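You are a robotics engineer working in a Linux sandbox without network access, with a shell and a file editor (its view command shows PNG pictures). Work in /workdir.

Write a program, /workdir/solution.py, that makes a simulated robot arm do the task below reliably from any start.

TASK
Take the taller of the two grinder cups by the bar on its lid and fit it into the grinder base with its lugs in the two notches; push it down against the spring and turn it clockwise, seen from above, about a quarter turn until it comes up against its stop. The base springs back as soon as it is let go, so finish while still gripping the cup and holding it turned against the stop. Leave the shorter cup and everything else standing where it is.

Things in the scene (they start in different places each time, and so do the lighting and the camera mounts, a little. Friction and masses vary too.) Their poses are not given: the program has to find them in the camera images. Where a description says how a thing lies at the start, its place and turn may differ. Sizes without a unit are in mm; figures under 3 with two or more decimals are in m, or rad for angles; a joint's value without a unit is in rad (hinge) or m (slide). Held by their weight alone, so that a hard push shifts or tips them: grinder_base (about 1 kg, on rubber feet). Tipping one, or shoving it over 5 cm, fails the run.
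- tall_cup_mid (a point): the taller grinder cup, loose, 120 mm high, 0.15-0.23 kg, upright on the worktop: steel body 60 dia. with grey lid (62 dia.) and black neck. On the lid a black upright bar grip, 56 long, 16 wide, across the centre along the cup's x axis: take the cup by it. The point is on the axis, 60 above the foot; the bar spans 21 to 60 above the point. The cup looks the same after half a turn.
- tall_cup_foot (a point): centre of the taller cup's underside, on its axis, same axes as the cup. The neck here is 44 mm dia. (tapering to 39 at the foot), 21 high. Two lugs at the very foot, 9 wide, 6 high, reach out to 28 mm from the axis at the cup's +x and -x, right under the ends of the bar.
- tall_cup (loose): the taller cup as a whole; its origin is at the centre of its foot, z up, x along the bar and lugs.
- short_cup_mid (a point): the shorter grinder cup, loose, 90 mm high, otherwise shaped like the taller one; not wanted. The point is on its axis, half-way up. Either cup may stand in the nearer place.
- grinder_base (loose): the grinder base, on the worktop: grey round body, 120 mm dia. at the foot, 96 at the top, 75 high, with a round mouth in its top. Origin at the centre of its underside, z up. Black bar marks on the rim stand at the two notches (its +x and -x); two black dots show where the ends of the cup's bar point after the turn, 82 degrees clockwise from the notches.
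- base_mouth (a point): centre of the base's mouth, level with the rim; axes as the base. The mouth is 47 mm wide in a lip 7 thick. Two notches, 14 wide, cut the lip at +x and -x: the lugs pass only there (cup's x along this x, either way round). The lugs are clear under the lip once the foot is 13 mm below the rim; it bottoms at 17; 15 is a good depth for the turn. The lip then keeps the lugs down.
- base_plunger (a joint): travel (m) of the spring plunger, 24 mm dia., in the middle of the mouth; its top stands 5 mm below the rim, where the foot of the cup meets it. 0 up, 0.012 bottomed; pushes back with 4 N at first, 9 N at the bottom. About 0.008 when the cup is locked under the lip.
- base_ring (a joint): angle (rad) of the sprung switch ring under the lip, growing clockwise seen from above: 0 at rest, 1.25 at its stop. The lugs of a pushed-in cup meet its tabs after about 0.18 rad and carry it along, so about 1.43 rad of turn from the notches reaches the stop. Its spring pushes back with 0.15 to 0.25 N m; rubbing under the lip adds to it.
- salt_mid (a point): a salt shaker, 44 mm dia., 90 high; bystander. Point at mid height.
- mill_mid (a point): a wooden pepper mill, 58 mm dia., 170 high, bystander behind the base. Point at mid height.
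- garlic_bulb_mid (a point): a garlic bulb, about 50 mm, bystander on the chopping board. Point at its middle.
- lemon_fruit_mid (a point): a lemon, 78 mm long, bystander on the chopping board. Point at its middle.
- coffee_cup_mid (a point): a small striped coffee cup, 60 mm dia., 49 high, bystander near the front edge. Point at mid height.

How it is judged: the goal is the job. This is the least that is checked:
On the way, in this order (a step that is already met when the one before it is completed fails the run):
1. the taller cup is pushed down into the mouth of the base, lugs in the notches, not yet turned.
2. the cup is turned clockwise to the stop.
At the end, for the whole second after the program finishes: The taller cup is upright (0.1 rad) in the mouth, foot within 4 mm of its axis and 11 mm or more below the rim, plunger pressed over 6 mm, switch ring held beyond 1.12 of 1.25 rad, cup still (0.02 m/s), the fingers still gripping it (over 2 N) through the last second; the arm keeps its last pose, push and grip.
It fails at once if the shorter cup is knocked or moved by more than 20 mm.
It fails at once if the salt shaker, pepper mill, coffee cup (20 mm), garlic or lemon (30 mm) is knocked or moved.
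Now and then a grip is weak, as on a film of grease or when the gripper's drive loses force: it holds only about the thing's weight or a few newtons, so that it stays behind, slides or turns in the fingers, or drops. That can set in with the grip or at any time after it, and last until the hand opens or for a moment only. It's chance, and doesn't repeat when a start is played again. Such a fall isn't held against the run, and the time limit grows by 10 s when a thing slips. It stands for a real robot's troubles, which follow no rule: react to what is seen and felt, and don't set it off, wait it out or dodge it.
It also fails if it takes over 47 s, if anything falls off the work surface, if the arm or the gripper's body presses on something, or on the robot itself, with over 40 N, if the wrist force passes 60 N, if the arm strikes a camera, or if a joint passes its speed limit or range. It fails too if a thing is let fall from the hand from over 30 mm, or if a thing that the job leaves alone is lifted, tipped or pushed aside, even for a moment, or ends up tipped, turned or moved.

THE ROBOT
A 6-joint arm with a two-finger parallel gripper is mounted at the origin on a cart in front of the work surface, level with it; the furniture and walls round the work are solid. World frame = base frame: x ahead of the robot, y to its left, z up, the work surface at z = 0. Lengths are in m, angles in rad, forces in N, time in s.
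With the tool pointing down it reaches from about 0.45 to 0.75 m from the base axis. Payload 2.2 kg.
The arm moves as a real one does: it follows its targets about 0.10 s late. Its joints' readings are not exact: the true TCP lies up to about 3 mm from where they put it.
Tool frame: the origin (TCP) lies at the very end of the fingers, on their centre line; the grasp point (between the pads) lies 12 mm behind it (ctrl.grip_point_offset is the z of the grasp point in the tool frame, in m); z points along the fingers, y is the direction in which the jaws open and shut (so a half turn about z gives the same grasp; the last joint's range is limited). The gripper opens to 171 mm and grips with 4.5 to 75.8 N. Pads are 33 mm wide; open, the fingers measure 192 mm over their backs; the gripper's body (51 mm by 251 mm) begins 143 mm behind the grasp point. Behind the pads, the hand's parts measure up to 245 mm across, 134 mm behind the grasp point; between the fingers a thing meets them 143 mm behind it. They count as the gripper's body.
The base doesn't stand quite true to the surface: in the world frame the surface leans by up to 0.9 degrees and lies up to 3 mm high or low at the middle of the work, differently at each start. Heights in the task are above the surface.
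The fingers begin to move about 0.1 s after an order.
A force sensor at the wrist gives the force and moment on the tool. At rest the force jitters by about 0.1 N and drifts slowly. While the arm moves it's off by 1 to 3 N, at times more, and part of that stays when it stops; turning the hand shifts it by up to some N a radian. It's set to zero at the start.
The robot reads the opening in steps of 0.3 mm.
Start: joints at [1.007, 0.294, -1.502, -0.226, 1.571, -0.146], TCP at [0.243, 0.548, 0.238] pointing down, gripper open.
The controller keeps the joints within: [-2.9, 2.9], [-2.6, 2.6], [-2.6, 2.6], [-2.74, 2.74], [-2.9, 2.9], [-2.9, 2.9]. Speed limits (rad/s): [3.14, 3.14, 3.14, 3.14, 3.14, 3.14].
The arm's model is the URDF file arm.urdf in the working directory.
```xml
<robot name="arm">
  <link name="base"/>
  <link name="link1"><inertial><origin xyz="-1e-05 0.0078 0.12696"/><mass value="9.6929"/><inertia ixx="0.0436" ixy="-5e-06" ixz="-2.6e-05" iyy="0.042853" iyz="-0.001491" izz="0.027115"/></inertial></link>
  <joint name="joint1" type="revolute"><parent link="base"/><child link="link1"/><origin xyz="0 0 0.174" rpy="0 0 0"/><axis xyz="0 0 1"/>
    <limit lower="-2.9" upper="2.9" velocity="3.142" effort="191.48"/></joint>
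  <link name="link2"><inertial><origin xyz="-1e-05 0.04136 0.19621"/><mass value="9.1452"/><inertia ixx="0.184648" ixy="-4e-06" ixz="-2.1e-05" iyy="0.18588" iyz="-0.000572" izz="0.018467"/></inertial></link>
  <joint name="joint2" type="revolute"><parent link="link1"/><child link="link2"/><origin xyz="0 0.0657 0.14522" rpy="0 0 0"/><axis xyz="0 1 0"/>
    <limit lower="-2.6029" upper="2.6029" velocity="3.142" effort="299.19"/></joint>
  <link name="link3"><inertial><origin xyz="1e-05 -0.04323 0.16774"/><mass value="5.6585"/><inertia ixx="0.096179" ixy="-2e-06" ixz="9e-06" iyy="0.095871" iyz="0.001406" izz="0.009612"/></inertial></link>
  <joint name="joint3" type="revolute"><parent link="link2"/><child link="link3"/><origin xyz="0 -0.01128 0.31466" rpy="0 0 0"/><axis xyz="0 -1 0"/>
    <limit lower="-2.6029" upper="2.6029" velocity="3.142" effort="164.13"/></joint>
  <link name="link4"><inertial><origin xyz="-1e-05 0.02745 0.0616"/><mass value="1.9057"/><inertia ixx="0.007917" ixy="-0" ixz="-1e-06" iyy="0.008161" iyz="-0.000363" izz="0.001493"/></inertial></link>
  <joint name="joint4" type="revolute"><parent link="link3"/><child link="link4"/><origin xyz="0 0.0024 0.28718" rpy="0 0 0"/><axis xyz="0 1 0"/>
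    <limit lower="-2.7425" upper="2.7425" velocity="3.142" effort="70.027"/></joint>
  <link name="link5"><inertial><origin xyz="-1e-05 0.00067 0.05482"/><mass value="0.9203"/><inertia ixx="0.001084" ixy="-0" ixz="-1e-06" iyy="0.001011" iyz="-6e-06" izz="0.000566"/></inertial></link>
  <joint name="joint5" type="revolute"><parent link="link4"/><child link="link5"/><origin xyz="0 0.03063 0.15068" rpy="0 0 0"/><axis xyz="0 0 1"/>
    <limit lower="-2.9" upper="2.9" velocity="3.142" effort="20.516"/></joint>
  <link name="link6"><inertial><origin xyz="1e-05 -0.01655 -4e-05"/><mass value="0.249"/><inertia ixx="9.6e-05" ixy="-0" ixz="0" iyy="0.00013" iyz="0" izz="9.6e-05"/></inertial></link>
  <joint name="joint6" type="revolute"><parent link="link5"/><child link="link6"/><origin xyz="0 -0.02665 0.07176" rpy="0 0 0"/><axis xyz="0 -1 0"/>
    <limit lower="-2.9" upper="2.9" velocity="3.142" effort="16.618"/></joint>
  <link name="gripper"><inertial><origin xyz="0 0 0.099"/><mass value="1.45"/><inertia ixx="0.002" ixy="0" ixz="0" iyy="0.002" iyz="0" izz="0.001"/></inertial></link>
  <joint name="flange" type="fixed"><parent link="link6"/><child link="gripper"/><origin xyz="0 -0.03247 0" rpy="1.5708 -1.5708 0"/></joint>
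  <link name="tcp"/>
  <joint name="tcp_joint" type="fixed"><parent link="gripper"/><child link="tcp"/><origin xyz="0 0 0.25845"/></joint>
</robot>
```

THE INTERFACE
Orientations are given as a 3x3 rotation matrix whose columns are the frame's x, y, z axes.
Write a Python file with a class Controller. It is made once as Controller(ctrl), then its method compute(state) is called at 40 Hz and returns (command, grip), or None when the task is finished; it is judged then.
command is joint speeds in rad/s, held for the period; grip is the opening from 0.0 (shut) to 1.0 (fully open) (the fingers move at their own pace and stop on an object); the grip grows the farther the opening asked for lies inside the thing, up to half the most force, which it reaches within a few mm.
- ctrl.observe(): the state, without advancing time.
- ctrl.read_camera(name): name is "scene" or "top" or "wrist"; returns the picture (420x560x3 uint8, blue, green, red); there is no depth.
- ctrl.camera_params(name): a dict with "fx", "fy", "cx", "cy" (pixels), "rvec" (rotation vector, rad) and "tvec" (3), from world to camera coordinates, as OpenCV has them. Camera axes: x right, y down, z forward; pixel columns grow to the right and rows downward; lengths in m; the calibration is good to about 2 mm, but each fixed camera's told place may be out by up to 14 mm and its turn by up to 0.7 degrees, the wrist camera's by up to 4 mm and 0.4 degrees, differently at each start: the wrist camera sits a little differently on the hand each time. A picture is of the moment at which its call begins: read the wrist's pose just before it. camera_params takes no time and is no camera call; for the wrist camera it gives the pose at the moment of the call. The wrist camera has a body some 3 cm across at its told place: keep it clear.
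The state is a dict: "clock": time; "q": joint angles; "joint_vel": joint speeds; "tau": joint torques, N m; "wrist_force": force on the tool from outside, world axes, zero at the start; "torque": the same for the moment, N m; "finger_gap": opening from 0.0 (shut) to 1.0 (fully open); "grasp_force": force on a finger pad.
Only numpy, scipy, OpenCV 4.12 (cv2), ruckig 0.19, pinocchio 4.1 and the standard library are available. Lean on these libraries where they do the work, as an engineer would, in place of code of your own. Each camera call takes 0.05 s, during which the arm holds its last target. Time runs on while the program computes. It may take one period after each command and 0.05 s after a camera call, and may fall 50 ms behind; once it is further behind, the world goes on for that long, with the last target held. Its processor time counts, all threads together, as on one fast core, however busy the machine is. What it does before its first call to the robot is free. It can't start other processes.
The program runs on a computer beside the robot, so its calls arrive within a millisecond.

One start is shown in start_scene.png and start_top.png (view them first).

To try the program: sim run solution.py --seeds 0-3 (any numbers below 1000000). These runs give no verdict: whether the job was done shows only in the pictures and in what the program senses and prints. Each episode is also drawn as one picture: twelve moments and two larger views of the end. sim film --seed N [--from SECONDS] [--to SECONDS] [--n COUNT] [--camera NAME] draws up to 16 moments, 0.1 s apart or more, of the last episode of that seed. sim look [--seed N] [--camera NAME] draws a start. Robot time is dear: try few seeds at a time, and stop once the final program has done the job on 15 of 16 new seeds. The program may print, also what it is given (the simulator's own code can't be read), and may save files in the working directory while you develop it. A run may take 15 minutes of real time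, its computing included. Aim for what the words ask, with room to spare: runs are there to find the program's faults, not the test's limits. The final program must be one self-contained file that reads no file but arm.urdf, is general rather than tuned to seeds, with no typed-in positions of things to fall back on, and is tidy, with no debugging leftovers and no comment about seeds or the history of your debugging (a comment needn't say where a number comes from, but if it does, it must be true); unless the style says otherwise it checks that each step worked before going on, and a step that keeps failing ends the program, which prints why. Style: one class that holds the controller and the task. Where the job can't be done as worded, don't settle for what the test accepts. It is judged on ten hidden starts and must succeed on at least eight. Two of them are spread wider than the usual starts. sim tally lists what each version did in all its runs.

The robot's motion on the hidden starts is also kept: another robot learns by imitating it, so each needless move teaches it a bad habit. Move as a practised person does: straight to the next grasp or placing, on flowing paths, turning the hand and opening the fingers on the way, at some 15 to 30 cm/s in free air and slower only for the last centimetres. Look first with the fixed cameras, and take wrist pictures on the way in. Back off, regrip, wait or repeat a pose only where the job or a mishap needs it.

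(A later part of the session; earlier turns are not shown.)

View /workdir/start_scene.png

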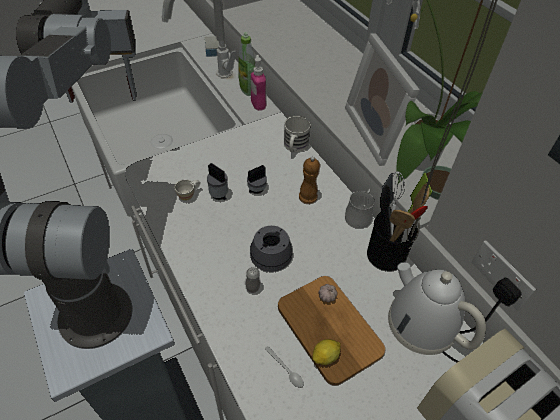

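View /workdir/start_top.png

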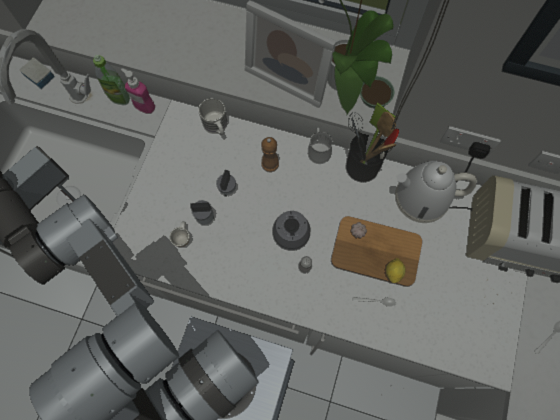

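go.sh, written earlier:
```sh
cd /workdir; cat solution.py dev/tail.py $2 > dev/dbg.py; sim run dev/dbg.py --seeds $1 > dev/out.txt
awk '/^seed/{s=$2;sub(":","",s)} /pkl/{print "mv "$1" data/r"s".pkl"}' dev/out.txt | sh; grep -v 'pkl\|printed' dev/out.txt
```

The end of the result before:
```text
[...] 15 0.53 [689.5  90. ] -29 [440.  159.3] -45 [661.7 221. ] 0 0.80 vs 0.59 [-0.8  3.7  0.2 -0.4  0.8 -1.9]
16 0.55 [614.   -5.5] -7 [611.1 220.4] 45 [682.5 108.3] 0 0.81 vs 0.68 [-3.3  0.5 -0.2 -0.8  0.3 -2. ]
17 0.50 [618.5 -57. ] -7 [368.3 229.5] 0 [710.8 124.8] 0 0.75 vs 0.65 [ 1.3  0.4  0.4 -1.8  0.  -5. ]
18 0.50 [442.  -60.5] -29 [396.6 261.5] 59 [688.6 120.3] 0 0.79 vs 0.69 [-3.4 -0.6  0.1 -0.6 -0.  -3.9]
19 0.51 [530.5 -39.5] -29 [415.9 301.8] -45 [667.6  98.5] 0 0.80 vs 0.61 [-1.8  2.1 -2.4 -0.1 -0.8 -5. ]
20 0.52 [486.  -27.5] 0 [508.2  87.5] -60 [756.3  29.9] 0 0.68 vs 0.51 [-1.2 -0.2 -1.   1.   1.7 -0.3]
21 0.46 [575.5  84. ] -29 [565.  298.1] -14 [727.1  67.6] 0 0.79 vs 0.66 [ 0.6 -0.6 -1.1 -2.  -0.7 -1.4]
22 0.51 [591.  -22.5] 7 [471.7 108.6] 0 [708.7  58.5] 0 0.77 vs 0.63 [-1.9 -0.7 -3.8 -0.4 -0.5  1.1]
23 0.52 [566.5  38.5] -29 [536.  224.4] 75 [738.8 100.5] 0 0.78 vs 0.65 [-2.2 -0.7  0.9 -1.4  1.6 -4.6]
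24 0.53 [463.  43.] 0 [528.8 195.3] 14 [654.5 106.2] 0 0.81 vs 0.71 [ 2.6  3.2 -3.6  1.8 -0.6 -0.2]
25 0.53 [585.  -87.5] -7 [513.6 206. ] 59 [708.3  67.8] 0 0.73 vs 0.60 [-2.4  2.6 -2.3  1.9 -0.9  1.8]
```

```bash
cd /workdir; cat > dev/ed.py <<'E'
s=open('solution.py').read()
def between(a,b,new):
    global s
    i=s.index(a);j=s.index(b,i);s=s[:i]+new+s[j:];open('solution.py','w').write(s)
def rep(a,b):
    global s
    assert s.count(a)==1,a
    s=s.replace(a,b);open('solution.py','w').write(s)
E
PYTHONPATH=dev python3 - <<'E'
from ed import *
between('            self.cup, self.short_cup = self.short_cup','        yield from self._until(self._stroke(self._over_cup(GRASP_HEIGHT), speed=0.12','            raise RuntimeError("seen from close by, this is not the taller cup")\n')
rep('0.6 * (SHORT - TALL)','0.7 * (SHORT - TALL)')
E
bash dev/go.sh 0-3
```

```text
seed 0: ran (14.58 s, 0.26 s of it while the program computed)
  peaks (forces smoothed over 0.04 s; joint_speed as a share of its limit): {'wrist_N': 13.95, 'joint_speed': 0.28}
    0.00 -> 
    0.38 pads sc 0.47 from [-3. -1.  0.] [ 0. -0.  0.] to [-3.1 -1.  -1.6] [0.2 0.  0. ]
    0.03 -> _reach
    2.16 tall sc 0.66 from [606.  356.7   0. ] [ 0. -0.  0.] to [606.8 357.7   4.9] [ 0.1 -0.   3.6]
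    2.63 tall sc 0.78 from [606.8 357.7   4.9] [ 0.  -0.   3.6] to [606.6 357.9   4.6] [ 0.2 -0.   4.3]
    3.28 -> _grasp
    3.71 -> _carry
    4.31 tall sc 0.78 from [ -0.9   0.  -87.3] [ 0. -0.  0.] to [ -1.3  -0.1 -87.3] [-0.  0.  0.]
    5.93 -> _carry/_aim
    6.03 tall sc 0.78 from [ -6.7  -0.1 -87.1] [-0.   2.9  0. ] to [ -5.7   0.1 -87.2] [-0.   2.9 -0. ]
    6.03 base sc 0.66 from [539.  -45.5   0. ] [  0.   0. -30.] to [539.  -44.7   1.9] [ -0.1   0.  -33.6]
       marks 1.96 0.0 rel -0.063
    6.03 base sc 0.66 from [539.  -44.7   1.9] [  0.    0.  -33.6] to [539.  -44.7   2. ] [ -0.    0.  -33.5]
    6.63 tall sc 0.66 from [ -6.7   0.1 -89.2] [-0.   2.9 -0. ] to [ -6.3   0.2 -89.1] [-0.   2.8  0. ]
    6.63 base sc 0.68 from [538.5 -43.7   2. ] [  0.    0.  -33.5] to [539.  -44.4   5.7] [  0.    0.1 -33.3]
       marks 2.94 0.0 rel 0.004
    6.63 base sc 0.68 from [539.  -44.4   5.7] [  0.    0.  -33.3] to [539.  -44.4   6.3] [  0.    0.1 -33.2]
    6.83 -> _insert
    7.66 tall sc 0.68 from [-11.7   0.2 -88.7] [-0.   5.7  0. ] to [-12.8   0.1 -88.5] [-0.   5.8  0. ]
    Mishap: the cup stands on the rim
    8.16 -> _insert/_aim
    8.26 tall sc 0.68 from [-11.8   0.1 -88.5] [-0.   5.8  0. ] to [-12.4   0.1 -88.3] [-0.   5.9 -0. ]
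    8.26 base sc 0.77 from [539.  -44.4   6.3] [  0.    0.  -33.2] to [538.9 -44.4   7.3] [  0.    0.1 -33.1]
       marks 1.96 -0.5 rel -0.007
    8.26 base sc 0.77 from [538.9 -44.4   7.3] [  0.    0.  -33.6] to [538.9 -44.4   7.7] [  0.    0.1 -33. ]
    8.46 -> _insert
    9.33 tall sc 0.77 from [-12.4   0.1 -88.3] [-0.   5.9 -0. ] to [-12.5   0.1 -88.2] [-0.  6. -0.]
    Mishap: the cup stands on the rim
    9.83 -> _insert/_aim
    9.93 tall sc 0.77 from [-11.5   0.1 -86.2] [-0.  6. -0.] to [-11.6   0.2 -86.1] [-0.   6.1 -0. ]
    9.93 base sc 0.77 from [538.9 -44.4   7.7] [  0.   0. -33.] to [538.9 -44.3   7.7] [  0.1   0.1 -32.9]
       marks 1.96 -1.0 rel -0.014
    9.93 base sc 0.77 from [538.9 -44.3   7.7] [  0.    0.  -33.9] to [538.9 -44.3   7.9] [  0.1   0.1 -32.9]
    10.13 -> _insert
    10.93 tall sc 0.77 from [-12.9   0.2 -83.4] [-0.  9. -0.] to [-13.   -0.  -83.3] [-0.   9.1 -0. ]
    Mishap: the cup stands on the rim
    11.41 -> _insert/_aim
    11.51 tall sc 0.77 from [-13.   -0.  -83.3] [-0.   9.1 -0. ] to [-13.3   0.  -83.1] [-0.   9.1 -0. ]
    11.51 base sc 0.80 from [538.9 -44.3   7.9] [  0.    0.  -32.9] to [538.9 -44.3   8.9] [  0.    0.1 -33.3]
       marks 1.89 -1.0 rel -0.023
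    11.51 base sc 0.80 from [538.9 -44.3   8.9] [  0.    0.  -34.3] to [538.9 -44.3   9.6] [  0.1   0.1 -36.4]
    11.71 -> _insert
    12.43 tall sc 0.80 from [-12.3   0.  -79.1] [-0.   9.1 -0. ] to [-12.7   0.1 -79.1] [-0.   8.9 -0. ]
    Mishap: the cup stands on the rim
    12.88 -> _insert/_aim
    12.98 tall sc 0.80 from [-12.7   0.1 -79.1] [-0.   8.9 -0. ] to [-12.5   0.1 -79.1] [-0.   8.8 -0. ]
    12.98 base sc 0.77 from [538.9 -44.3   9.6] [  0.    0.  -36.4] to [538.9 -44.2   7.4] [  0.1   0.1 -33.5]
       marks 1.96 -0.5 rel 0.041
    12.98 base sc 0.77 from [538.9 -44.2   7.4] [  0.   0. -34.] to [538.9 -44.2   7.3] [  0.1   0.1 -33.5]
    Giving up: the cup does not go into the mouth
    13.18 -> 
seed 1: ran (16.26 s, 0.23 s of it while the program computed)
  peaks (forces smoothed over 0.04 s; joint_speed as a share of its limit): {'wrist_N': 21.64, 'joint_speed': 0.38}
    0.00 -> 
    0.36 pads sc 0.38 from [-3.  2.  0.] [ 0. -0.  0.] to [-2.5  2.6 -1.8] [0. 0. 0.]
    0.03 -> _reach
    2.48 tall sc 0.74 from [617.4 181.5   0. ] [ 0. -0. 15.] to [618.2 181.3  -2.8] [-0.1  0.1 13.1]
    2.96 tall sc 0.75 from [618.2 182.3  -2.8] [ 0.  -0.  13.1] to [618.  181.9  -0.7] [-0.   0.2 13.1]
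    3.61 -> _grasp
    4.03 -> _carry
    4.66 tall sc 0.75 from [ -1.3   0.  -86.9] [ 0. -0.  0.] to [ -2.2   0.  -87.1] [-0.   0.4 -0. ]
    5.31 -> _carry/_aim
    5.41 tall sc 0.75 from [ -2.2   0.  -89.1] [-0.   0.4 -0. ] to [ -2.5   0.  -89.4] [-0.   0.5  0. ]
    5.41 base sc 0.73 from [505.5 123.5   0. ] [ 0. -0. 30.] to [506.6 122.9   6. ] [ 0.   0.2 27.8]
       marks 0.77 6.5 rel 0.074
    5.66 tall sc 0.73 from [  6.4   0.  -89.2] [-0.  -5.3  0. ] to [  6.7  -0.1 -89. ] [-0.  -5.5  0. ]
    5.66 base sc 0.63 from [507. 122.   0.] [ 0. -0. 30.] to [506.8 122.9   1. ] [-0.   0.2 30.8]
       marks 1.92 0.0 rel 0.014
    5.66 base sc 0.63 from [506.8 122.9   1. ] [ 0.  -0.  30.8] to [506.8 122.9   1.2] [-0.   0.2 30.9]
    6.26 tall sc 0.63 from [  6.7  -0.1 -91. ] [-0.  -5.5  0. ] to [  6.2  -0.2 -90.9] [-0.  -5.5  0. ]
    6.26 base sc 0.73 from [506.3 122.4   1.2] [ 0.  -0.  30.9] to [506.7 123.1   2.7] [ 0.   0.2 30.9]
       marks 2.89 -0.5 rel -0.009
    6.26 base sc 0.73 from [506.7 123.1   2.7] [ 0.  -0.  30.4] to [506.7 123.1   2.5] [ 0.   0.2 30.9]
    6.46 -> _insert
    7.21 tall sc 0.73 from [  1.6  -0.2 -91.1] [-0.  -2.6  0. ] to [  1.3  -0.1 -91.3] [-0.  -2.3  0. ]
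    Mishap: the cup stands on the rim
    7.71 -> _insert/_aim
    7.81 tall sc 0.73 from [  1.3  -0.1 -91.3] [-0.  -2.3  0. ] to [  1.   -0.1 -91.4] [-0.  -2.1  0. ]
    7.81 base sc 0.78 from [506.7 123.1   2.5] [ 0.  -0.  30.9] to [506.7 123.1   3.7] [-0.   0.2 30.7]
       marks 2.86 0.0 rel -0.003
    7.81 base sc 0.78 from [506.7 123.1   3.7] [ 0.  -0.  30.7] to [506.6 123.2   4.5] [ 0.   0.2 30.6]
    8.01 -> _insert
    Mishap: the cup has moved in the fingers
    9.71 -> _put_down
    9.81 base sc 0.78 from [506.1 122.7   4.5] [ 0.  -0.  30.6] to [506.6 123.1   1.8] [-0.   0.2 30.8]
       marks 2.92 0.0 rel 0.004
    9.81 base sc 0.78 from [506.6 123.1   1.8] [ 0.  -0.  30.8] to [506.6 123.1   1.5] [-0.   0.2 30.9]
    10.53 -> _let_go
    11.03 tall sc 0.61 from [506.8 122.2  71.5] [ 0.  -0.  30.9] to [506.1 121.8  67.6] [ 0.1  0.1 30.8]
    11.33 -> _grasp
    11.76 -> _insert
    12.56 -> _turn
    14.86 base sc 0.74 from [506.1 124.1   1.5] [ 0.  -0.  30.9] to [506.5 123.5   1.7] [ 0.2  0.1 30.3]
       marks 1.98 0.0 rel 1.461
    14.86 base sc 0.74 from [506.5 123.5   1.7] [ 0.  -0.  30.3] to [506.5 123.5   1.6] [ 0.2  0.1 30.3]
    14.86 -> 
    END depth 21.2 felt [-2.2  1.7 17.7  0.   0.5] 0.63 grip 38
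seed 2: ran (12.43 s, 0.23 s of it while the program computed)
  peaks (forces smoothed over 0.04 s; joint_speed as a share of its limit): {'wrist_N': 17.7, 'joint_speed': 0.38}
    0.00 -> 
    0.36 pads sc 0.41 from [-4. -0.  0.] [ 0. -0.  0.] to [-3.7 -0.9 -2.9] [-0.1 -0.  -0.3]
    0.03 -> _reach
    2.21 tall sc 0.75 from [619.1 325.7   0. ] [  0.   0. -60.] to [619.6 327.3   3.3] [  0.1   0.  -57.4]
    2.63 tall sc 0.82 from [618.6 328.3   3.3] [  0.    0.  -57.4] to [618.8 327.7   3.2] [  0.1   0.1 -56.9]
    3.28 -> _grasp
    3.71 -> _carry
    4.58 tall sc 0.82 from [ -1.2   0.  -87.4] [ 0. -0.  0.] to [ -1.8  -0.1 -87.4] [-0.   0.2  0. ]
    6.01 -> _carry/_aim
    6.11 tall sc 0.82 from [ -1.8  -0.1 -89.4] [-0.   0.2  0. ] to [ -1.9  -0.2 -89.2] [-0.   0.2  0. ]
    6.11 base sc 0.80 from [637.  -32.5   0. ] [  0.   0. -30.] to [637.3 -32.    0.4] [ -0.1   0.  -28.2]
       marks 2.93 0.0 rel 0.031
    6.11 base sc 0.80 from [637.3 -32.    0.4] [  0.    0.  -28.2] to [637.3 -32.    0.2] [ -0.1   0.  -28.2]
    6.98 tall sc 0.80 from [  1.5  -0.2 -89.2] [-0.  -2.7  0. ] to [  1.3  -0.3 -89.2] [-0.1 -2.3  0. ]
    6.98 base sc 0.75 from [636.8 -29.5   0.2] [  0.    0.  -28.2] to [637.1 -30.4   2.1] [  0.    0.1 -28.2]
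       marks 2.96 0.5 rel 0.009
    6.98 base sc 0.75 from [637.1 -30.4   2.1] [  0.    0.  -27.7] to [637.1 -30.3   1.8] [  0.    0.1 -28.2]
    7.18 -> _insert
    8.76 -> _turn
    11.03 base sc 0.81 from [636.6 -29.3   1.8] [  0.    0.  -28.2] to [637.  -29.4   0.3] [  0.2   0.1 -28.7]
       marks 1.99 0.0 rel 1.456
    11.03 base sc 0.81 from [637.  -29.4   0.3] [  0.    0.  -28.7] to [637.  -29.4   0.3] [  0.2   0.1 -28.7]
    11.03 -> 
    END depth 21.4 felt [-1.6 -0.9 17.3 -0.3  0.5] 0.64 grip 38
seed 3: ran (14.65 s, 0.25 s of it while the program computed)
  peaks (forces smoothed over 0.04 s; joint_speed as a share of its limit): {'wrist_N': 14.86, 'joint_speed': 0.35}
    0.00 -> 
    0.38 pads sc 0.57 from [-1. -0.  0.] [ 0. -0.  0.] to [-0.9 -0.  -0.9] [ 0.1  0.  -0. ]
    0.03 -> _reach
    2.75 tall sc 0.80 from [694.9 180.2   0. ] [ 0. -0. 60.] to [695.4 180.   -2.7] [-0.1 -0.  59.8]
    3.20 tall sc 0.79 from [694.4 181.   -2.7] [ 0.  -0.  59.8] to [695.2 181.   -0.2] [-0.3 -0.  58.8]
    3.85 -> _grasp
    4.28 -> _carry
    4.90 tall sc 0.79 from [ -1.1   0.  -87.2] [ 0. -0.  0.] to [ -0.9  -0.  -87. ] [-0.  -0.2 -0. ]
    6.25 -> _carry/_aim
    6.35 tall sc 0.79 from [-10.6  -0.  -86.5] [-0.   5.6 -0. ] to [-10.2  -0.1 -86.5] [-0.   5.8 -0. ]
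    6.35 base sc 0.77 from [502.  -72.5   0. ] [ 0.  -0.   7.5] to [503.1 -71.5   3.9] [-0.1 -0.   6.4]
       marks 1.97 0.0 rel -0.019
    6.35 base sc 0.77 from [503.1 -71.5   3.9] [ 0.  -0.   6.4] to [503.2 -71.5   6.2] [-0.1  0.   6.7]
    6.95 tall sc 0.77 from [-10.2  -0.1 -84.5] [-0.   5.8 -0. ] to [-10.2  -0.2 -84.5] [-0.  6. -0.]
    6.95 base sc 0.70 from [504.2 -70.5   6.2] [ 0.  -0.   6.7] to [503.2 -71.4   4.6] [-0.   0.   6.2]
       marks 2.90 -0.5 rel -0.019
    6.95 base sc 0.70 from [503.2 -71.4   4.6] [ 0.  -0.   5.7] to [503.1 -71.5   5. ] [-0.   0.1  6.1]
    7.15 -> _insert
    7.92 tall sc 0.70 from [-11.2  -0.2 -86.5] [-0.  6. -0.] to [-11.3  -0.1 -86.5] [-0.  6. -0.]
    Mishap: the cup stands on the rim
    8.43 -> _insert/_aim
    8.53 tall sc 0.70 from [-11.3  -0.1 -86.5] [-0.  6. -0.] to [-11.3  -0.1 -86.4] [-0.1  6.1 -0. ]
    8.53 base sc 0.75 from [503.1 -71.5   5. ] [ 0.  -0.   6.1] to [503.1 -71.5   6. ] [0.  0.  6.4]
       marks 1.93 -1.5 rel -0.022
    8.53 base sc 0.75 from [503.1 -71.5   6. ] [ 0.  -0.   4.9] to [503.2 -71.5   6.3] [0.  0.  6.3]
    8.72 -> _insert
    9.60 tall sc 0.75 from [-11.3  -0.1 -86.4] [-0.1  6.1 -0. ] to [-11.1  -0.1 -86.5] [-0.1  6.3 -0. ]
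    Mishap: the cup stands on the rim
    10.10 -> _insert/_aim
    10.20 tall sc 0.75 from [-10.1  -0.1 -82.5] [-0.1  6.3 -0. ] to [-10.1  -0.2 -82.3] [-0.1  6.4 -0. ]
    10.20 base sc 0.75 from [503.2 -71.5   6.3] [ 0.  -0.   6.3] to [503.1 -71.5   5.8] [0.  0.  6.1]
       marks 1.92 -1.5 rel -0.030
    10.20 base sc 0.75 from [503.1 -71.5   5.8] [ 0.  -0.   4.6] to [503.1 -71.5   5.9] [0.  0.  6.1]
    10.40 -> _insert
    11.12 tall sc 0.75 from [ -9.1  -0.2 -80.3] [-0.1  6.4 -0. ] to [ -9.8  -0.2 -80.2] [-0.1  6.5 -0. ]
    Mishap: the cup stands on the rim
    11.60 -> _insert/_aim
    11.70 tall sc 0.75 from [ -8.8  -0.2 -78.2] [-0.1  6.5 -0. ] to [ -9.5  -0.1 -78.2] [-0.1  6.7 -0. ]
    11.70 base sc 0.78 from [503.1 -71.5   5.9] [ 0.  -0.   6.1] to [503.2 -71.4   7.1] [0.  0.  6.4]
       marks 1.92 -1.5 rel -0.021
    11.70 base sc 0.78 from [503.2 -71.4   7.1] [ 0.  -0.   4.9] to [503.2 -71.4   6.9] [0.  0.  6.3]
    11.90 -> _insert
    12.47 tall sc 0.78 from [ -9.5  -0.1 -80.2] [-0.1  6.7 -0. ] to [-10.1  -0.3 -80. ] [-0.1  6.8 -0. ]
    Mishap: the cup stands on the rim
    12.95 -> _insert/_aim
    13.05 tall sc 0.78 from [ -9.1  -0.3 -80. ] [-0.1  6.8 -0. ] to [-10.2  -0.2 -79.7] [-0.1  6.8 -0. ]
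    13.05 base sc 0.74 from [503.2 -71.4   6.9] [ 0.  -0.   6.3] to [503.2 -71.5   6.7] [0.  0.  6.5]
       marks 1.92 -1.5 rel -0.023
    13.05 base sc 0.74 from [503.2 -71.5   6.7] [ 0. -0.  5.] to [503.2 -71.5   6.7] [0.  0.  6.4]
    Giving up: the cup does not go into the mouth
    13.25 -> 
seed 0 drawn, picture: /workdir/pics/film_35_0.png
seed 1 drawn, picture: /workdir/pics/film_35_1.png
seed 2 drawn, picture: /workdir/pics/film_35_2.png
seed 3 drawn, picture: /workdir/pics/film_35_3.png
4 run
```

```bash
cd /workdir; for i in 0 1 2 3; do cp data/r$i.pkl data/h$i.pkl; done
PYTHONPATH=dev python3 - <<'E'
from ed import *
between('    def _see_held_cup','    def _find_lost_cup','''    def _see_held_cup(self, view):
        """Check the cup's pose in the hand; update it if it has slid or swung between the pads."""
        view = dict(self._in_hand(view), covers=view["covers"][:2])
        slides = np.mgrid[-0.003:0.0031:0.001, 0:1, -0.034:0.0341:0.002].reshape(3, -1).T
        hang = -self.held[2, 3] - slides[:, 2]
        slides = slides[(hang > LID - 0.002) & (hang < TALL)]
        matches = []
        for swing in np.linspace(-0.14, 0.14, 15):
            pose = pin.exp6(np.array([0, 0, 0, 0, swing, 0])).homogeneous @ self.held
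            scores = self._match_held(view, pose, slides)
            matches.append((scores.max(), self._pose(slides[scores.argmax()], 0) @ pose))
        score, pose = self._best(matches)
        unmoved = self._match_held(view, self.held, 0.0007 * np.mgrid[-1:2, -1:2, -3:4:3].reshape(3, -1).T).max()
        self.dbg=(score,unmoved)
        if score > 1.25 * unmoved and np.linalg.norm(pose[:3, 3] - self.held[:3, 3]) > 0.003:
            self.held, self.shifted = pose, True

''')
between('    def _match(','    def _refine(','''    def _match(self, view, name, pose, offsets):
        """How well (up to 1) the picture's edges follow a shape's outline, for each offset."""
        points, normals = self._outline(view, [part for part in self.shapes[name] if part[1] > 0], pose, 2.5)
        if len(points) < 12:
            return np.zeros(len(offsets))
        points = self._apply(pose, points)
        middle = points.mean(axis=0)
        shifts = self._project(view, middle + offsets[:, None]) - self._project(view, middle)
        pixels = self._project(view, points).astype(np.float32) + shifts.astype(np.float32)
        edges = cv2.remap(view["edges"], pixels, None, cv2.INTER_LINEAR).reshape(len(offsets), -1)
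        return edges @ normals.ravel().astype(np.float32) / max(len(points), view["least"])

    def _match_held(self, view, pose, offsets):
        """The same for the cup in the hand, which may be lighter or darker than what is behind it."""
        points, normals = self._outline(view, self.shapes["held"], pose, 3.0)
        pixels = self._project(view, self._apply(pose, points) + offsets[:, None]).astype(np.float32)
        across = (cv2.remap(view["edges"], pixels, None, cv2.INTER_LINEAR) * normals).sum(axis=2)
        on_bar = np.hypot(points[:, 0], points[:, 1]) < 0.029
        return np.average(np.where(on_bar, across, abs(across)), axis=1, weights=1 + on_bar)

''')
rep('''        # The pads of the open''','''        bar, body, _ = cup(TALL)
        held = [bar, (self._round([(0.0309, LID), (0.0309, LID - 0.004)]), 1), body]
        # The pads of the open''')
rep('base=base, mill','held=held, base=base, mill')
rep('HELD_SPREAD = (0.001, 0.0003, 0.0005, 0.001, 0.005, 0.001)\n','SEEN_SPREAD = (0.01, 0.01, 0.0005, 0.002, 0.002, 0.2)       # once its height has been measured\n')
rep('''        pose = self._refine([view], "base", pose, STANDING_SPREAD)
''','''        spread = STANDING_SPREAD if span > 0.02 else SEEN_SPREAD
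        pose = self._refine([view], "base", pose, spread)
''')
rep('+ turn), STANDING_SPREAD)','+ turn), spread)')
E
cat > dev/t5.py <<'E'
import sys,pickle,time;sys.path.insert(0,'.')
from solution import *
np.set_printoptions(precision=1,suppress=True,linewidth=170)
c=Controller(None)
for f in sys.argv[1:]:
    d=pickle.load(open(f,'rb'));H=c._pose((-.0011,0,-.0872),0)
    for n,t,v in [x for x in d['V'] if len(x[2]['covers'])>2][:6]:
        v=c._toned(v,cv2.cvtColor(v['picture'].astype(np.float32),cv2.COLOR_BGR2GRAY));o='%s %.1f '%(f,t)
        for dz,p in((0,0),(-.005,0),(-.012,0),(-.024,0),(0,.05),(0,-.1)):
            c.held=c._pose((0,0,dz),0)@pin.exp6(np.array([0,0,0,0,p,0.])).homogeneous@H;c.shifted=False;t0=time.process_time();c._see_held_cup(v)
            o+='| %d %.2f/%.2f %4.1f %5.1f'%(c.shifted,*c.dbg,*(1e3*(c.held-H)[[0,2],3]))
        print(o,'%.0fms'%(1e3*(time.process_time()-t0)))
E
OMP_NUM_THREADS=1 python3 dev/t5.py data/h?.pkl
```

```text
data/h0.pkl 4.2 | 0 0.72/0.71  0.0   0.0| 0 0.72/0.70  0.0  -5.0| 1 0.72/0.54  1.0  -2.0| 1 0.72/0.35 -1.0  -2.0| 0 0.71/0.61 -4.4   0.2| 1 0.72/0.57  0.7  -2.0 38ms
data/h0.pkl 6.0 | 0 0.68/0.68  0.0   0.0| 0 0.68/0.68  0.0  -5.0| 0 0.69/0.58  0.0 -12.0| 1 0.68/0.42 -1.2   0.0| 0 0.68/0.59 -4.4   0.2| 0 0.68/0.59  8.7   0.3 46ms
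data/h0.pkl 6.6 | 0 0.64/0.64  0.0   0.0| 0 0.63/0.63  0.0  -5.0| 0 0.65/0.54  0.0 -12.0| 1 0.65/0.34  0.0  -2.0| 0 0.64/0.57 -4.4   0.2| 0 0.64/0.56  8.7   0.3 34ms
data/h0.pkl 7.6 | 0 0.60/0.60  0.0   0.0| 0 0.60/0.59  0.0  -5.0| 0 0.61/0.50  0.0 -12.0| 1 0.60/0.33 -1.2   0.0| 0 0.60/0.53 -4.4   0.2| 0 0.60/0.52  8.7   0.3 32ms
data/h0.pkl 8.2 | 0 0.61/0.61  0.0   0.0| 0 0.61/0.61  0.0  -5.0| 0 0.62/0.52  0.0 -12.0| 1 0.63/0.33  0.0  -2.0| 0 0.62/0.55 -4.4   0.2| 0 0.61/0.54  8.7   0.3 32ms
data/h0.pkl 9.3 | 0 0.60/0.60  0.0   0.0| 0 0.59/0.59  0.0  -5.0| 0 0.61/0.51  0.0 -12.0| 1 0.60/0.31 -1.2   0.0| 0 0.61/0.53 -4.4   0.2| 0 0.60/0.54  8.7   0.3 37ms
data/h1.pkl 4.6 | 0 0.77/0.75  0.0   0.0| 0 0.77/0.73  0.0  -5.0| 1 0.76/0.49 -2.0  -6.0| 1 0.76/0.36 -2.0  -6.0| 0 0.76/0.68 -4.4   0.2| 1 0.77/0.58 -2.0  -6.0 34ms
data/h1.pkl 5.3 | 0 0.65/0.64  0.0   0.0| 0 0.65/0.63  0.0  -5.0| 1 0.65/0.39 -10.9   0.8| 1 0.65/0.29 -1.0  -2.0| 0 0.64/0.62 -4.4   0.2| 0 0.65/0.56  8.7   0.3 34ms
data/h1.pkl 5.6 | 0 0.68/0.65  0.0   0.0| 0 0.67/0.65  0.0  -5.0| 1 0.68/0.38 -2.0  -6.0| 1 0.67/0.27 -2.2   0.0| 0 0.67/0.61 -4.4   0.2| 0 0.68/0.56  8.7   0.3 33ms
data/h1.pkl 6.2 | 0 0.68/0.65  0.0   0.0| 0 0.68/0.64  0.0  -5.0| 1 0.69/0.36 -2.0  -6.0| 1 0.68/0.30 -2.0  -6.0| 0 0.67/0.60 -4.4   0.2| 0 0.68/0.55  8.7   0.3 27ms
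data/h1.pkl 7.1 | 0 0.66/0.63  0.0   0.0| 0 0.67/0.62  0.0  -5.0| 1 0.67/0.40 -2.0  -6.0| 1 0.66/0.28 -2.0  -6.0| 0 0.66/0.59 -4.4   0.2| 1 0.66/0.49 -2.0  -4.0 28ms
data/h1.pkl 7.7 | 0 0.67/0.64  0.0   0.0| 0 0.67/0.64  0.0  -5.0| 1 0.67/0.38 -2.0  -6.0| 1 0.67/0.25 -2.0  -6.0| 0 0.66/0.60 -4.4   0.2| 1 0.67/0.52 -2.0  -6.0 38ms
data/h2.pkl 4.5 | 0 0.80/0.79  0.0   0.0| 0 0.80/0.78  0.0  -5.0| 1 0.80/0.63 -1.0  -2.0| 1 0.79/0.42 -1.0  -2.0| 0 0.80/0.69 -4.4   0.2| 1 0.80/0.59 -1.0  -2.0 38ms
data/h2.pkl 6.0 | 0 0.73/0.72  0.0   0.0| 0 0.73/0.71  0.0  -5.0| 0 0.73/0.60  0.0 -12.0| 1 0.73/0.40  0.2  -4.0| 0 0.73/0.66 -4.4   0.2| 0 0.73/0.60  8.7   0.3 34ms
data/h2.pkl 6.9 | 0 0.62/0.60  0.0   0.0| 0 0.64/0.60  0.0  -5.0| 0 0.64/0.52  0.0 -12.0| 1 0.64/0.31 -3.2  -4.0| 0 0.63/0.60 -4.4   0.2| 0 0.62/0.51  8.7   0.3 32ms
data/h2.pkl 11.0 | 0 0.60/0.56  0.0   0.0| 1 0.62/0.48 -12.9   4.1| 1 0.62/0.32 -12.8   3.1| 1 0.64/0.34 -12.5   5.2| 0 0.60/0.57 -4.4   0.2| 0 0.59/0.55  8.7   0.3 37ms
data/h3.pkl 4.8 | 0 0.67/0.67  0.0   0.0| 0 0.67/0.65  0.0  -5.0| 0 0.67/0.61  0.0 -12.0| 1 0.68/0.37  1.0   0.0| 0 0.67/0.56 -4.4   0.2| 0 0.67/0.54  8.7   0.3 39ms
data/h3.pkl 6.3 | 0 0.55/0.55  0.0   0.0| 0 0.55/0.53  0.0  -5.0| 0 0.55/0.45  0.0 -12.0| 1 0.56/0.27  0.2  -2.0| 0 0.54/0.50 -4.4   0.2| 0 0.55/0.47  8.7   0.3 35ms
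data/h3.pkl 6.9 | 0 0.53/0.52  0.0   0.0| 0 0.53/0.50  0.0  -5.0| 0 0.53/0.42  0.0 -12.0| 1 0.54/0.24  0.2  -2.0| 0 0.53/0.47 -4.4   0.2| 0 0.52/0.46  8.7   0.3 37ms
data/h3.pkl 7.8 | 0 0.47/0.46  0.0   0.0| 0 0.47/0.45  0.0  -5.0| 0 0.48/0.40  0.0 -12.0| 1 0.49/0.25 -9.1   2.7| 0 0.46/0.43 -4.4   0.2| 0 0.46/0.42  8.7   0.3 28ms
data/h3.pkl 8.4 | 0 0.49/0.48  0.0   0.0| 0 0.49/0.47  0.0  -5.0| 0 0.49/0.40  0.0 -12.0| 1 0.50/0.24  0.2  -2.0| 0 0.49/0.44 -4.4   0.2| 0 0.47/0.43  8.7   0.3 31ms
data/h3.pkl 9.5 | 0 0.46/0.46  0.0   0.0| 0 0.47/0.44  0.0  -5.0| 0 0.47/0.39  0.0 -12.0| 1 0.48/0.24 -1.0   0.0| 0 0.46/0.43 -4.4   0.2| 0 0.46/0.43  8.7   0.3 38ms
```

```bash
cd /workdir; PYTHONPATH=dev python3 - <<'E'
from ed import *
rep('score > 1.25 * unmoved','score > 1.16 * unmoved')
rep('np.linspace(-0.14, 0.14, 15)','np.linspace(-0.14, 0.14, 9)')
rep('''            scores = self._match_held(view, pose, slides)
''','''            scores = self._match_held(view, pose, slides) - 0.15 * abs(swing)
''')
between('''        way, to_mill =''','''        yield from self._until(lifted - 0.35''','''        lifted = self._stroke(np.r_[self.goal[:2], self._carry_level(), self.goal[3]])
''')
rep('''    def _depth(self''','''    def _carry_level(self):
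        """Height of the hand between the cup's place and the base: higher if the mill is in the way."""
        way, to_mill = self.base[:2, 3] - self.home[:2], self.mill[:2, 3] - self.home[:2]
        nearest = way * np.clip(to_mill @ way / (way @ way), 0, 1)
        in_way = np.linalg.norm(to_mill - nearest) < MILL_BERTH
        return GRASP_HEIGHT + (MILL_CARRY_HEIGHT if in_way else CARRY_HEIGHT)

    def _depth(self''')
rep('''        yield from self._until(self._stroke(self._over_cup(GRASP_HEIGHT), speed=0.12''','''        if self.cup[2, 3] < RIM / 2:
            self.home = self.cup[:3, 3].copy()
        yield from self._until(self._stroke(self._over_cup(GRASP_HEIGHT), speed=0.12''')
rep('''        self.held = None            # pose''','''        self.home = None            # where the cup last stood on the worktop
        self.held = None            # pose''')
between('    def _insert(self):','    def _turn(','''    def _insert(self):
        """Push the cup in; if it comes to stand on the rim instead, aim once more."""
        yield from self._push()
        if not self.in_mouth:
            print("Mishap: the cup stands on the rim")
            yield from self._until(self._stroke(self.goal + (0, 0, AIM_HEIGHT, 0)), self._check_held)
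            self.rest = None
            yield from self._aim(0.012)
            yield from self._push()
        if not self.in_mouth:
            raise RuntimeWarning("the cup does not go into the mouth")
        if self.shifted:
            raise RuntimeWarning("the cup has moved in the fingers")

    def _push(self):
        """Go down, the slower the more it pushes back, until the cup bottoms on something."""
        self.rest = np.mean(self.wrenches, axis=0)
        while self._felt()[2] < BOTTOMED:
            self._check_held()
            if self._depth(LID) > 0.028:
                raise RuntimeError("nothing pushes back where the base should be")
            yield from self._press(min(0.025, 0.0017 * (16 - self._felt()[2])))
        self._halt()
        if self._depth(LID) < PLUNGER_DEPTH:        # too high, unless the cup hangs low in the fingers
            self._see_held_cup((yield from self._wrist_picture()))
        self.in_mouth = self._depth(-self.held[2, 3]) > 0.012

''')
rep('''        else:                       # straight down to where it stood
            foot = self.goal[2] + self.held[2, 3] - self.cup[2, 3]
            if foot > 0.010:
                yield from self._until(self._stroke(self.goal - (0, 0, foot - 0.008, 0), speed=0.2))
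''','''        else:
            self.rest = None
            if np.linalg.norm(self.goal[:2] - self.cup[:2, 3]) > 0.03:      # back to its old place
                self.cup = self._pose(self.home, self.goal[3])
                lifted = self._stroke(np.r_[self.goal[:2], self._carry_level(), self.goal[3]])
                back = self._stroke(np.r_[self.home[:2], self.goal[2:]], start=lifted - 0.2)
                yield from self._until(back - 0.2)
            foot = self.goal[2] + self.held[2, 3] - self.cup[2, 3]
            if foot > 0.016:
                yield from self._until(self._stroke(self.goal - (0, 0, foot - 0.014, 0), speed=0.2))
''')
rep('AIM_HEIGHT = 0.014 ','AIM_HEIGHT = 0.016 ')
t=open('dev/tail.py').read()
t=t.replace("    def compute(s,st):","    def _see_held_cup(s,v):\n        _B._see_held_cup(s,v);print('%.2f held'%s.state['clock'],s.shifted,np.array(getattr(s,'dbg',0))*100,_f(s.held))\n    def compute(s,st):")
t=t.replace("print('%.2f %s sc %.2f from %s to %s'%(s.state['clock'],n,s.sc,_f(pose),_f(r)))","s.nb=getattr(s,'nb',0)+(n=='base')\n        if n!='base' or getattr(s,'mk',0):print('%.2f %s sc %.2f %s'%(s.state['clock'],n,s.sc,_f(r)))\n        s.mk=0").replace("s.F.pop();","s.F.pop();s.mk=r[0]>=1;")
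t=t.replace("print('%.2f -> %s'%(st['clock'],ph))","print('[%.2f %s]'%(st['clock'],ph),end=' ')").replace("print(f)","print('\\n'+f)")
open('dev/tail.py','w').write(t)
E
bash dev/go.sh 3-8
```

```text
seed 3: ran (12.69 s, 0.27 s of it while the program computed)
  peaks (forces smoothed over 0.04 s; joint_speed as a share of its limit): {'wrist_N': 22.91, 'joint_speed': 0.39}
    [0.00 ] 0.39 pads sc 0.57 [-0.9 -0.  -0.9] [ 0.1  0.  -0. ]
    [0.03 _reach] 2.77 tall sc 0.79 [695.5 180.1  -2.7] [-0.1 -0.  59.8]
    3.22 tall sc 0.79 [695.3 181.    0.1] [-0.3 -0.  59. ]
    [3.87 _grasp] [4.29 _carry] 4.92 held False [66.6 66.7] [ -1.    0.  -87.2] [ 0. -0.  0.]
    [6.27 _carry/_aim] 6.37 held False [53.2 53.4] [ -1.    0.  -87.2] [ 0. -0.  0.]
       marks 1.97 0.0 rel -0.017
    6.37 base sc 0.77 [503.2 -71.5   5.3] [-0.1 -0.   6.6]
    6.97 held False [55.2 55.5] [ -1.    0.  -87.2] [ 0. -0.  0.]
       marks 2.88 -0.5 rel -0.017
    6.97 base sc 0.73 [503.3 -71.5   5.3] [-0.   0.1  6.2]
    [7.19 _insert/_push] [8.94 _turn]    marks 1.95 0.5 rel 1.445
    11.29 base sc 0.75 [503.6 -71.6   5.4] [ 0.  -0.1  3.6]
    [11.29 ] END depth 25.7 felt [-2.3 -1.3 17.2 -0.3  0.6] 0.58 grip 38
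    
seed 4: ran (11.55 s, 0.2 s of it while the program computed)
  peaks (forces smoothed over 0.04 s; joint_speed as a share of its limit): {'wrist_N': 19.85, 'joint_speed': 0.38}
    [0.00 ] 0.33 pads sc 0.31 [ 0.1 -0.2 -5.4] [0. 0. 0.]
    [0.03 _reach] 2.48 tall sc 0.73 [669.2 227.2   0.9] [ 0.   0.  47.3]
    2.95 tall sc 0.83 [669.  227.5   1.8] [-0.   0.2 47. ]
    [3.60 _grasp] [4.03 _carry] 4.62 held False [81.  80.2] [ -1.6   0.  -87.1] [ 0. -0.  0.]
    [5.72 _carry/_aim] 5.83 held False [74.4 73.5] [ -1.6   0.  -87.1] [ 0. -0.  0.]
       marks 2.95 0.0 rel 0.021
    5.83 base sc 0.69 [644.4  40.3   1.8] [ -0.1   0.1 -28.8]
    6.42 held False [68.5 67.9] [ -1.6   0.  -87.1] [ 0. -0.  0.]
       marks 2.96 0.0 rel -0.000
    6.42 base sc 0.76 [644.3  40.8   1.8] [ -0.    0.1 -28.8]
    [6.65 _insert/_push] [7.85 _turn]    marks 1.96 0.0 rel 1.468
    10.15 base sc 0.73 [644.7  40.8   3. ] [ -0.1  -0.  -29.1]
    [10.15 ] END depth 17.0 felt [-0.7 -1.  16.7 -0.4  0.7] 0.67 grip 38
    
seed 5: ran (10.87 s, 0.27 s of it while the program computed)
  peaks (forces smoothed over 0.04 s; joint_speed as a share of its limit): {'wrist_N': 20.24, 'joint_speed': 0.39}
    [0.00 ] 0.39 pads sc 0.42 [ 2.  -1.1 -3.8] [-0.  -0.  -0.2]
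    [0.03 _reach] 1.89 tall sc 0.83 [413.9 264.    4. ] [-0. -0. 52.]
    2.32 tall sc 0.89 [413.8 264.1   3.9] [-0.  -0.  51.3]
    [2.97 _grasp] [3.39 _carry] 3.99 held False [82.9 82.9] [ -0.7   0.  -86.1] [ 0. -0.  0.]
    [4.97 _carry/_aim] 5.07 held False [74.5 74.9] [ -0.7   0.  -86.1] [ 0. -0.  0.]
       marks 2.97 0.5 rel 0.008
    5.07 base sc 0.83 [544.3  90.9   1.1] [  0.1  -0.  -15. ]
    5.67 held False [69.6 69.4] [ -0.7   0.  -86.1] [ 0. -0.  0.]
       marks 2.97 0.0 rel 0.001
    5.67 base sc 0.80 [544.   91.    1.3] [  0.1   0.  -14.9]
    [5.89 _insert/_push] [7.17 _turn]    marks 1.99 0.0 rel 1.457
    9.47 base sc 0.75 [543.6  91.8   1.5] [  0.3   0.1 -15.7]
    [9.47 ] END depth 16.6 felt [-1.8 -1.9 16.7 -0.4  0.6] 0.51 grip 38
    
seed 6: ran (11.94 s, 0.24 s of it while the program computed)
  peaks (forces smoothed over 0.04 s; joint_speed as a share of its limit): {'wrist_N': 18.78, 'joint_speed': 0.42}
    [0.00 ] 0.37 pads sc 0.57 [-1.2 -1.2  0.6] [0.1 0.1 0. ]
    [0.03 _reach] 2.42 tall sc 0.84 [568.2 172.8  -0.8] [ -0.   -0.  -89.6]
    2.84 tall sc 0.86 [567.8 173.7   0.7] [ -0.1  -0.  -89.7]
    [3.49 _grasp] [3.92 _carry] 4.52 held False [76.6 77. ] [ -0.7   0.  -86.7] [ 0. -0.  0.]
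    [5.87 _carry/_aim] 5.97 held False [75.9 76.6] [ -0.7   0.  -86.7] [ 0. -0.  0.]
       marks 1.99 0.0 rel -0.018
    5.97 base sc 0.75 [644.6  44.5   2. ] [-0.1  0.2 -8.6]
    6.57 held False [77.3 77.3] [ -0.7   0.  -86.7] [ 0. -0.  0.]
       marks 2.99 0.0 rel -0.001
    6.57 base sc 0.72 [644.4  44.7   2. ] [-0.   0.3 -8.7]
    [6.79 _insert/_push] [8.24 _turn]    marks 1.99 0.0 rel 1.457
    10.54 base sc 0.79 [644.6  45.2   2.5] [ 0.1  0.1 -9.4]
    [10.54 ] END depth 19.7 felt [-2.2 -1.4 16.9 -0.3  0.6] 0.55 grip 38
    
seed 7: ran (11.76 s, 0.26 s of it while the program computed)
  peaks (forces smoothed over 0.04 s; joint_speed as a share of its limit): {'wrist_N': 21.86, 'joint_speed': 0.41}
    [0.00 ] 0.38 pads sc 0.47 [-1.2  0.8 -1.4] [-0.   0.1  0.1]
    [0.03 _reach] 2.41 tall sc 0.81 [640.5 258.5   3.6] [-0.  -0.1 72.4]
    2.86 tall sc 0.82 [640.1 259.5   5. ] [-0.2 -0.  71. ]
    [3.51 _grasp] [3.93 _carry] 4.53 held False [77.2 76.7] [ -1.1   0.  -87.2] [ 0. -0.  0.]
    [5.83 _carry/_aim] 5.93 held False [64.6 63.9] [ -1.1   0.  -87.2] [ 0. -0.  0.]
       marks 1.91 -0.5 rel 0.048
    5.93 base sc 0.71 [475.1  71.    3.5] [ -0.   -0.  -19.2]
    6.53 held False [61.7 61.3] [ -1.1   0.  -87.2] [ 0. -0.  0.]
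       marks 2.94 0.5 rel 0.009
    6.53 base sc 0.74 [475.   71.2   4.1] [  0.1  -0.  -19.2]
    [6.76 _insert/_push] [8.08 _turn]    marks 1.97 0.0 rel 1.453
    10.36 base sc 0.75 [475.2  72.2   4. ] [  0.3   0.  -19.9]
    [10.36 ] END depth 18.9 felt [-2.7 -1.1 16.8 -0.3  0.6] 0.43 grip 38
    
seed 8: ran (11.22 s, 0.27 s of it while the program computed)
  peaks (forces smoothed over 0.04 s; joint_speed as a share of its limit): {'wrist_N': 18.91, 'joint_speed': 0.38}
    [0.00 ] 0.39 pads sc 0.52 [-2.   1.  -1.4] [-0.1 -0.  -0.3]
    [0.03 _reach] 2.12 tall sc 0.74 [520.1 279.8  -3.4] [-0.1  0.  13. ]
    2.52 tall sc 0.83 [519.8 281.2  -0.1] [-0.1  0.1 13.1]
    [3.17 _grasp] [3.59 _carry] 4.22 held False [76.3 75.8] [ -1.1   0.  -86.7] [ 0. -0.  0.]
    [5.27 _carry/_aim] 5.37 held False [67.8 68. ] [ -1.1   0.  -86.7] [ 0. -0.  0.]
       marks 1.98 0.0 rel -0.044
    5.37 base sc 0.75 [659.1  98.5   0.2] [-0.1  0.1 19.9]
    5.97 held False [64.  63.8] [ -1.1   0.  -86.7] [ 0. -0.  0.]
       marks 2.97 -0.5 rel -0.009
    5.97 base sc 0.82 [658.5  99.3   0.5] [-0.1  0.1 19.9]
    [6.19 _insert/_push] [7.52 _turn]    marks 1.99 0.5 rel 1.461
    9.82 base sc 0.77 [658.  100.1   0.6] [ 0.1  0.1 18.9]
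    [9.82 ] END depth 18.0 felt [-0.2  0.7 17.2 -0.5  0.5] 0.48 grip 38
    
seed 3 drawn, picture: /workdir/pics/film_41_3.png
seed 4 drawn, picture: /workdir/pics/film_41_4.png
seed 5 drawn, picture: /workdir/pics/film_41_5.png
seed 6 drawn, picture: /workdir/pics/film_41_6.png
seed 7 drawn, picture: /workdir/pics/film_41_7.png
seed 8 drawn, picture: /workdir/pics/film_41_8.png
6 run
```

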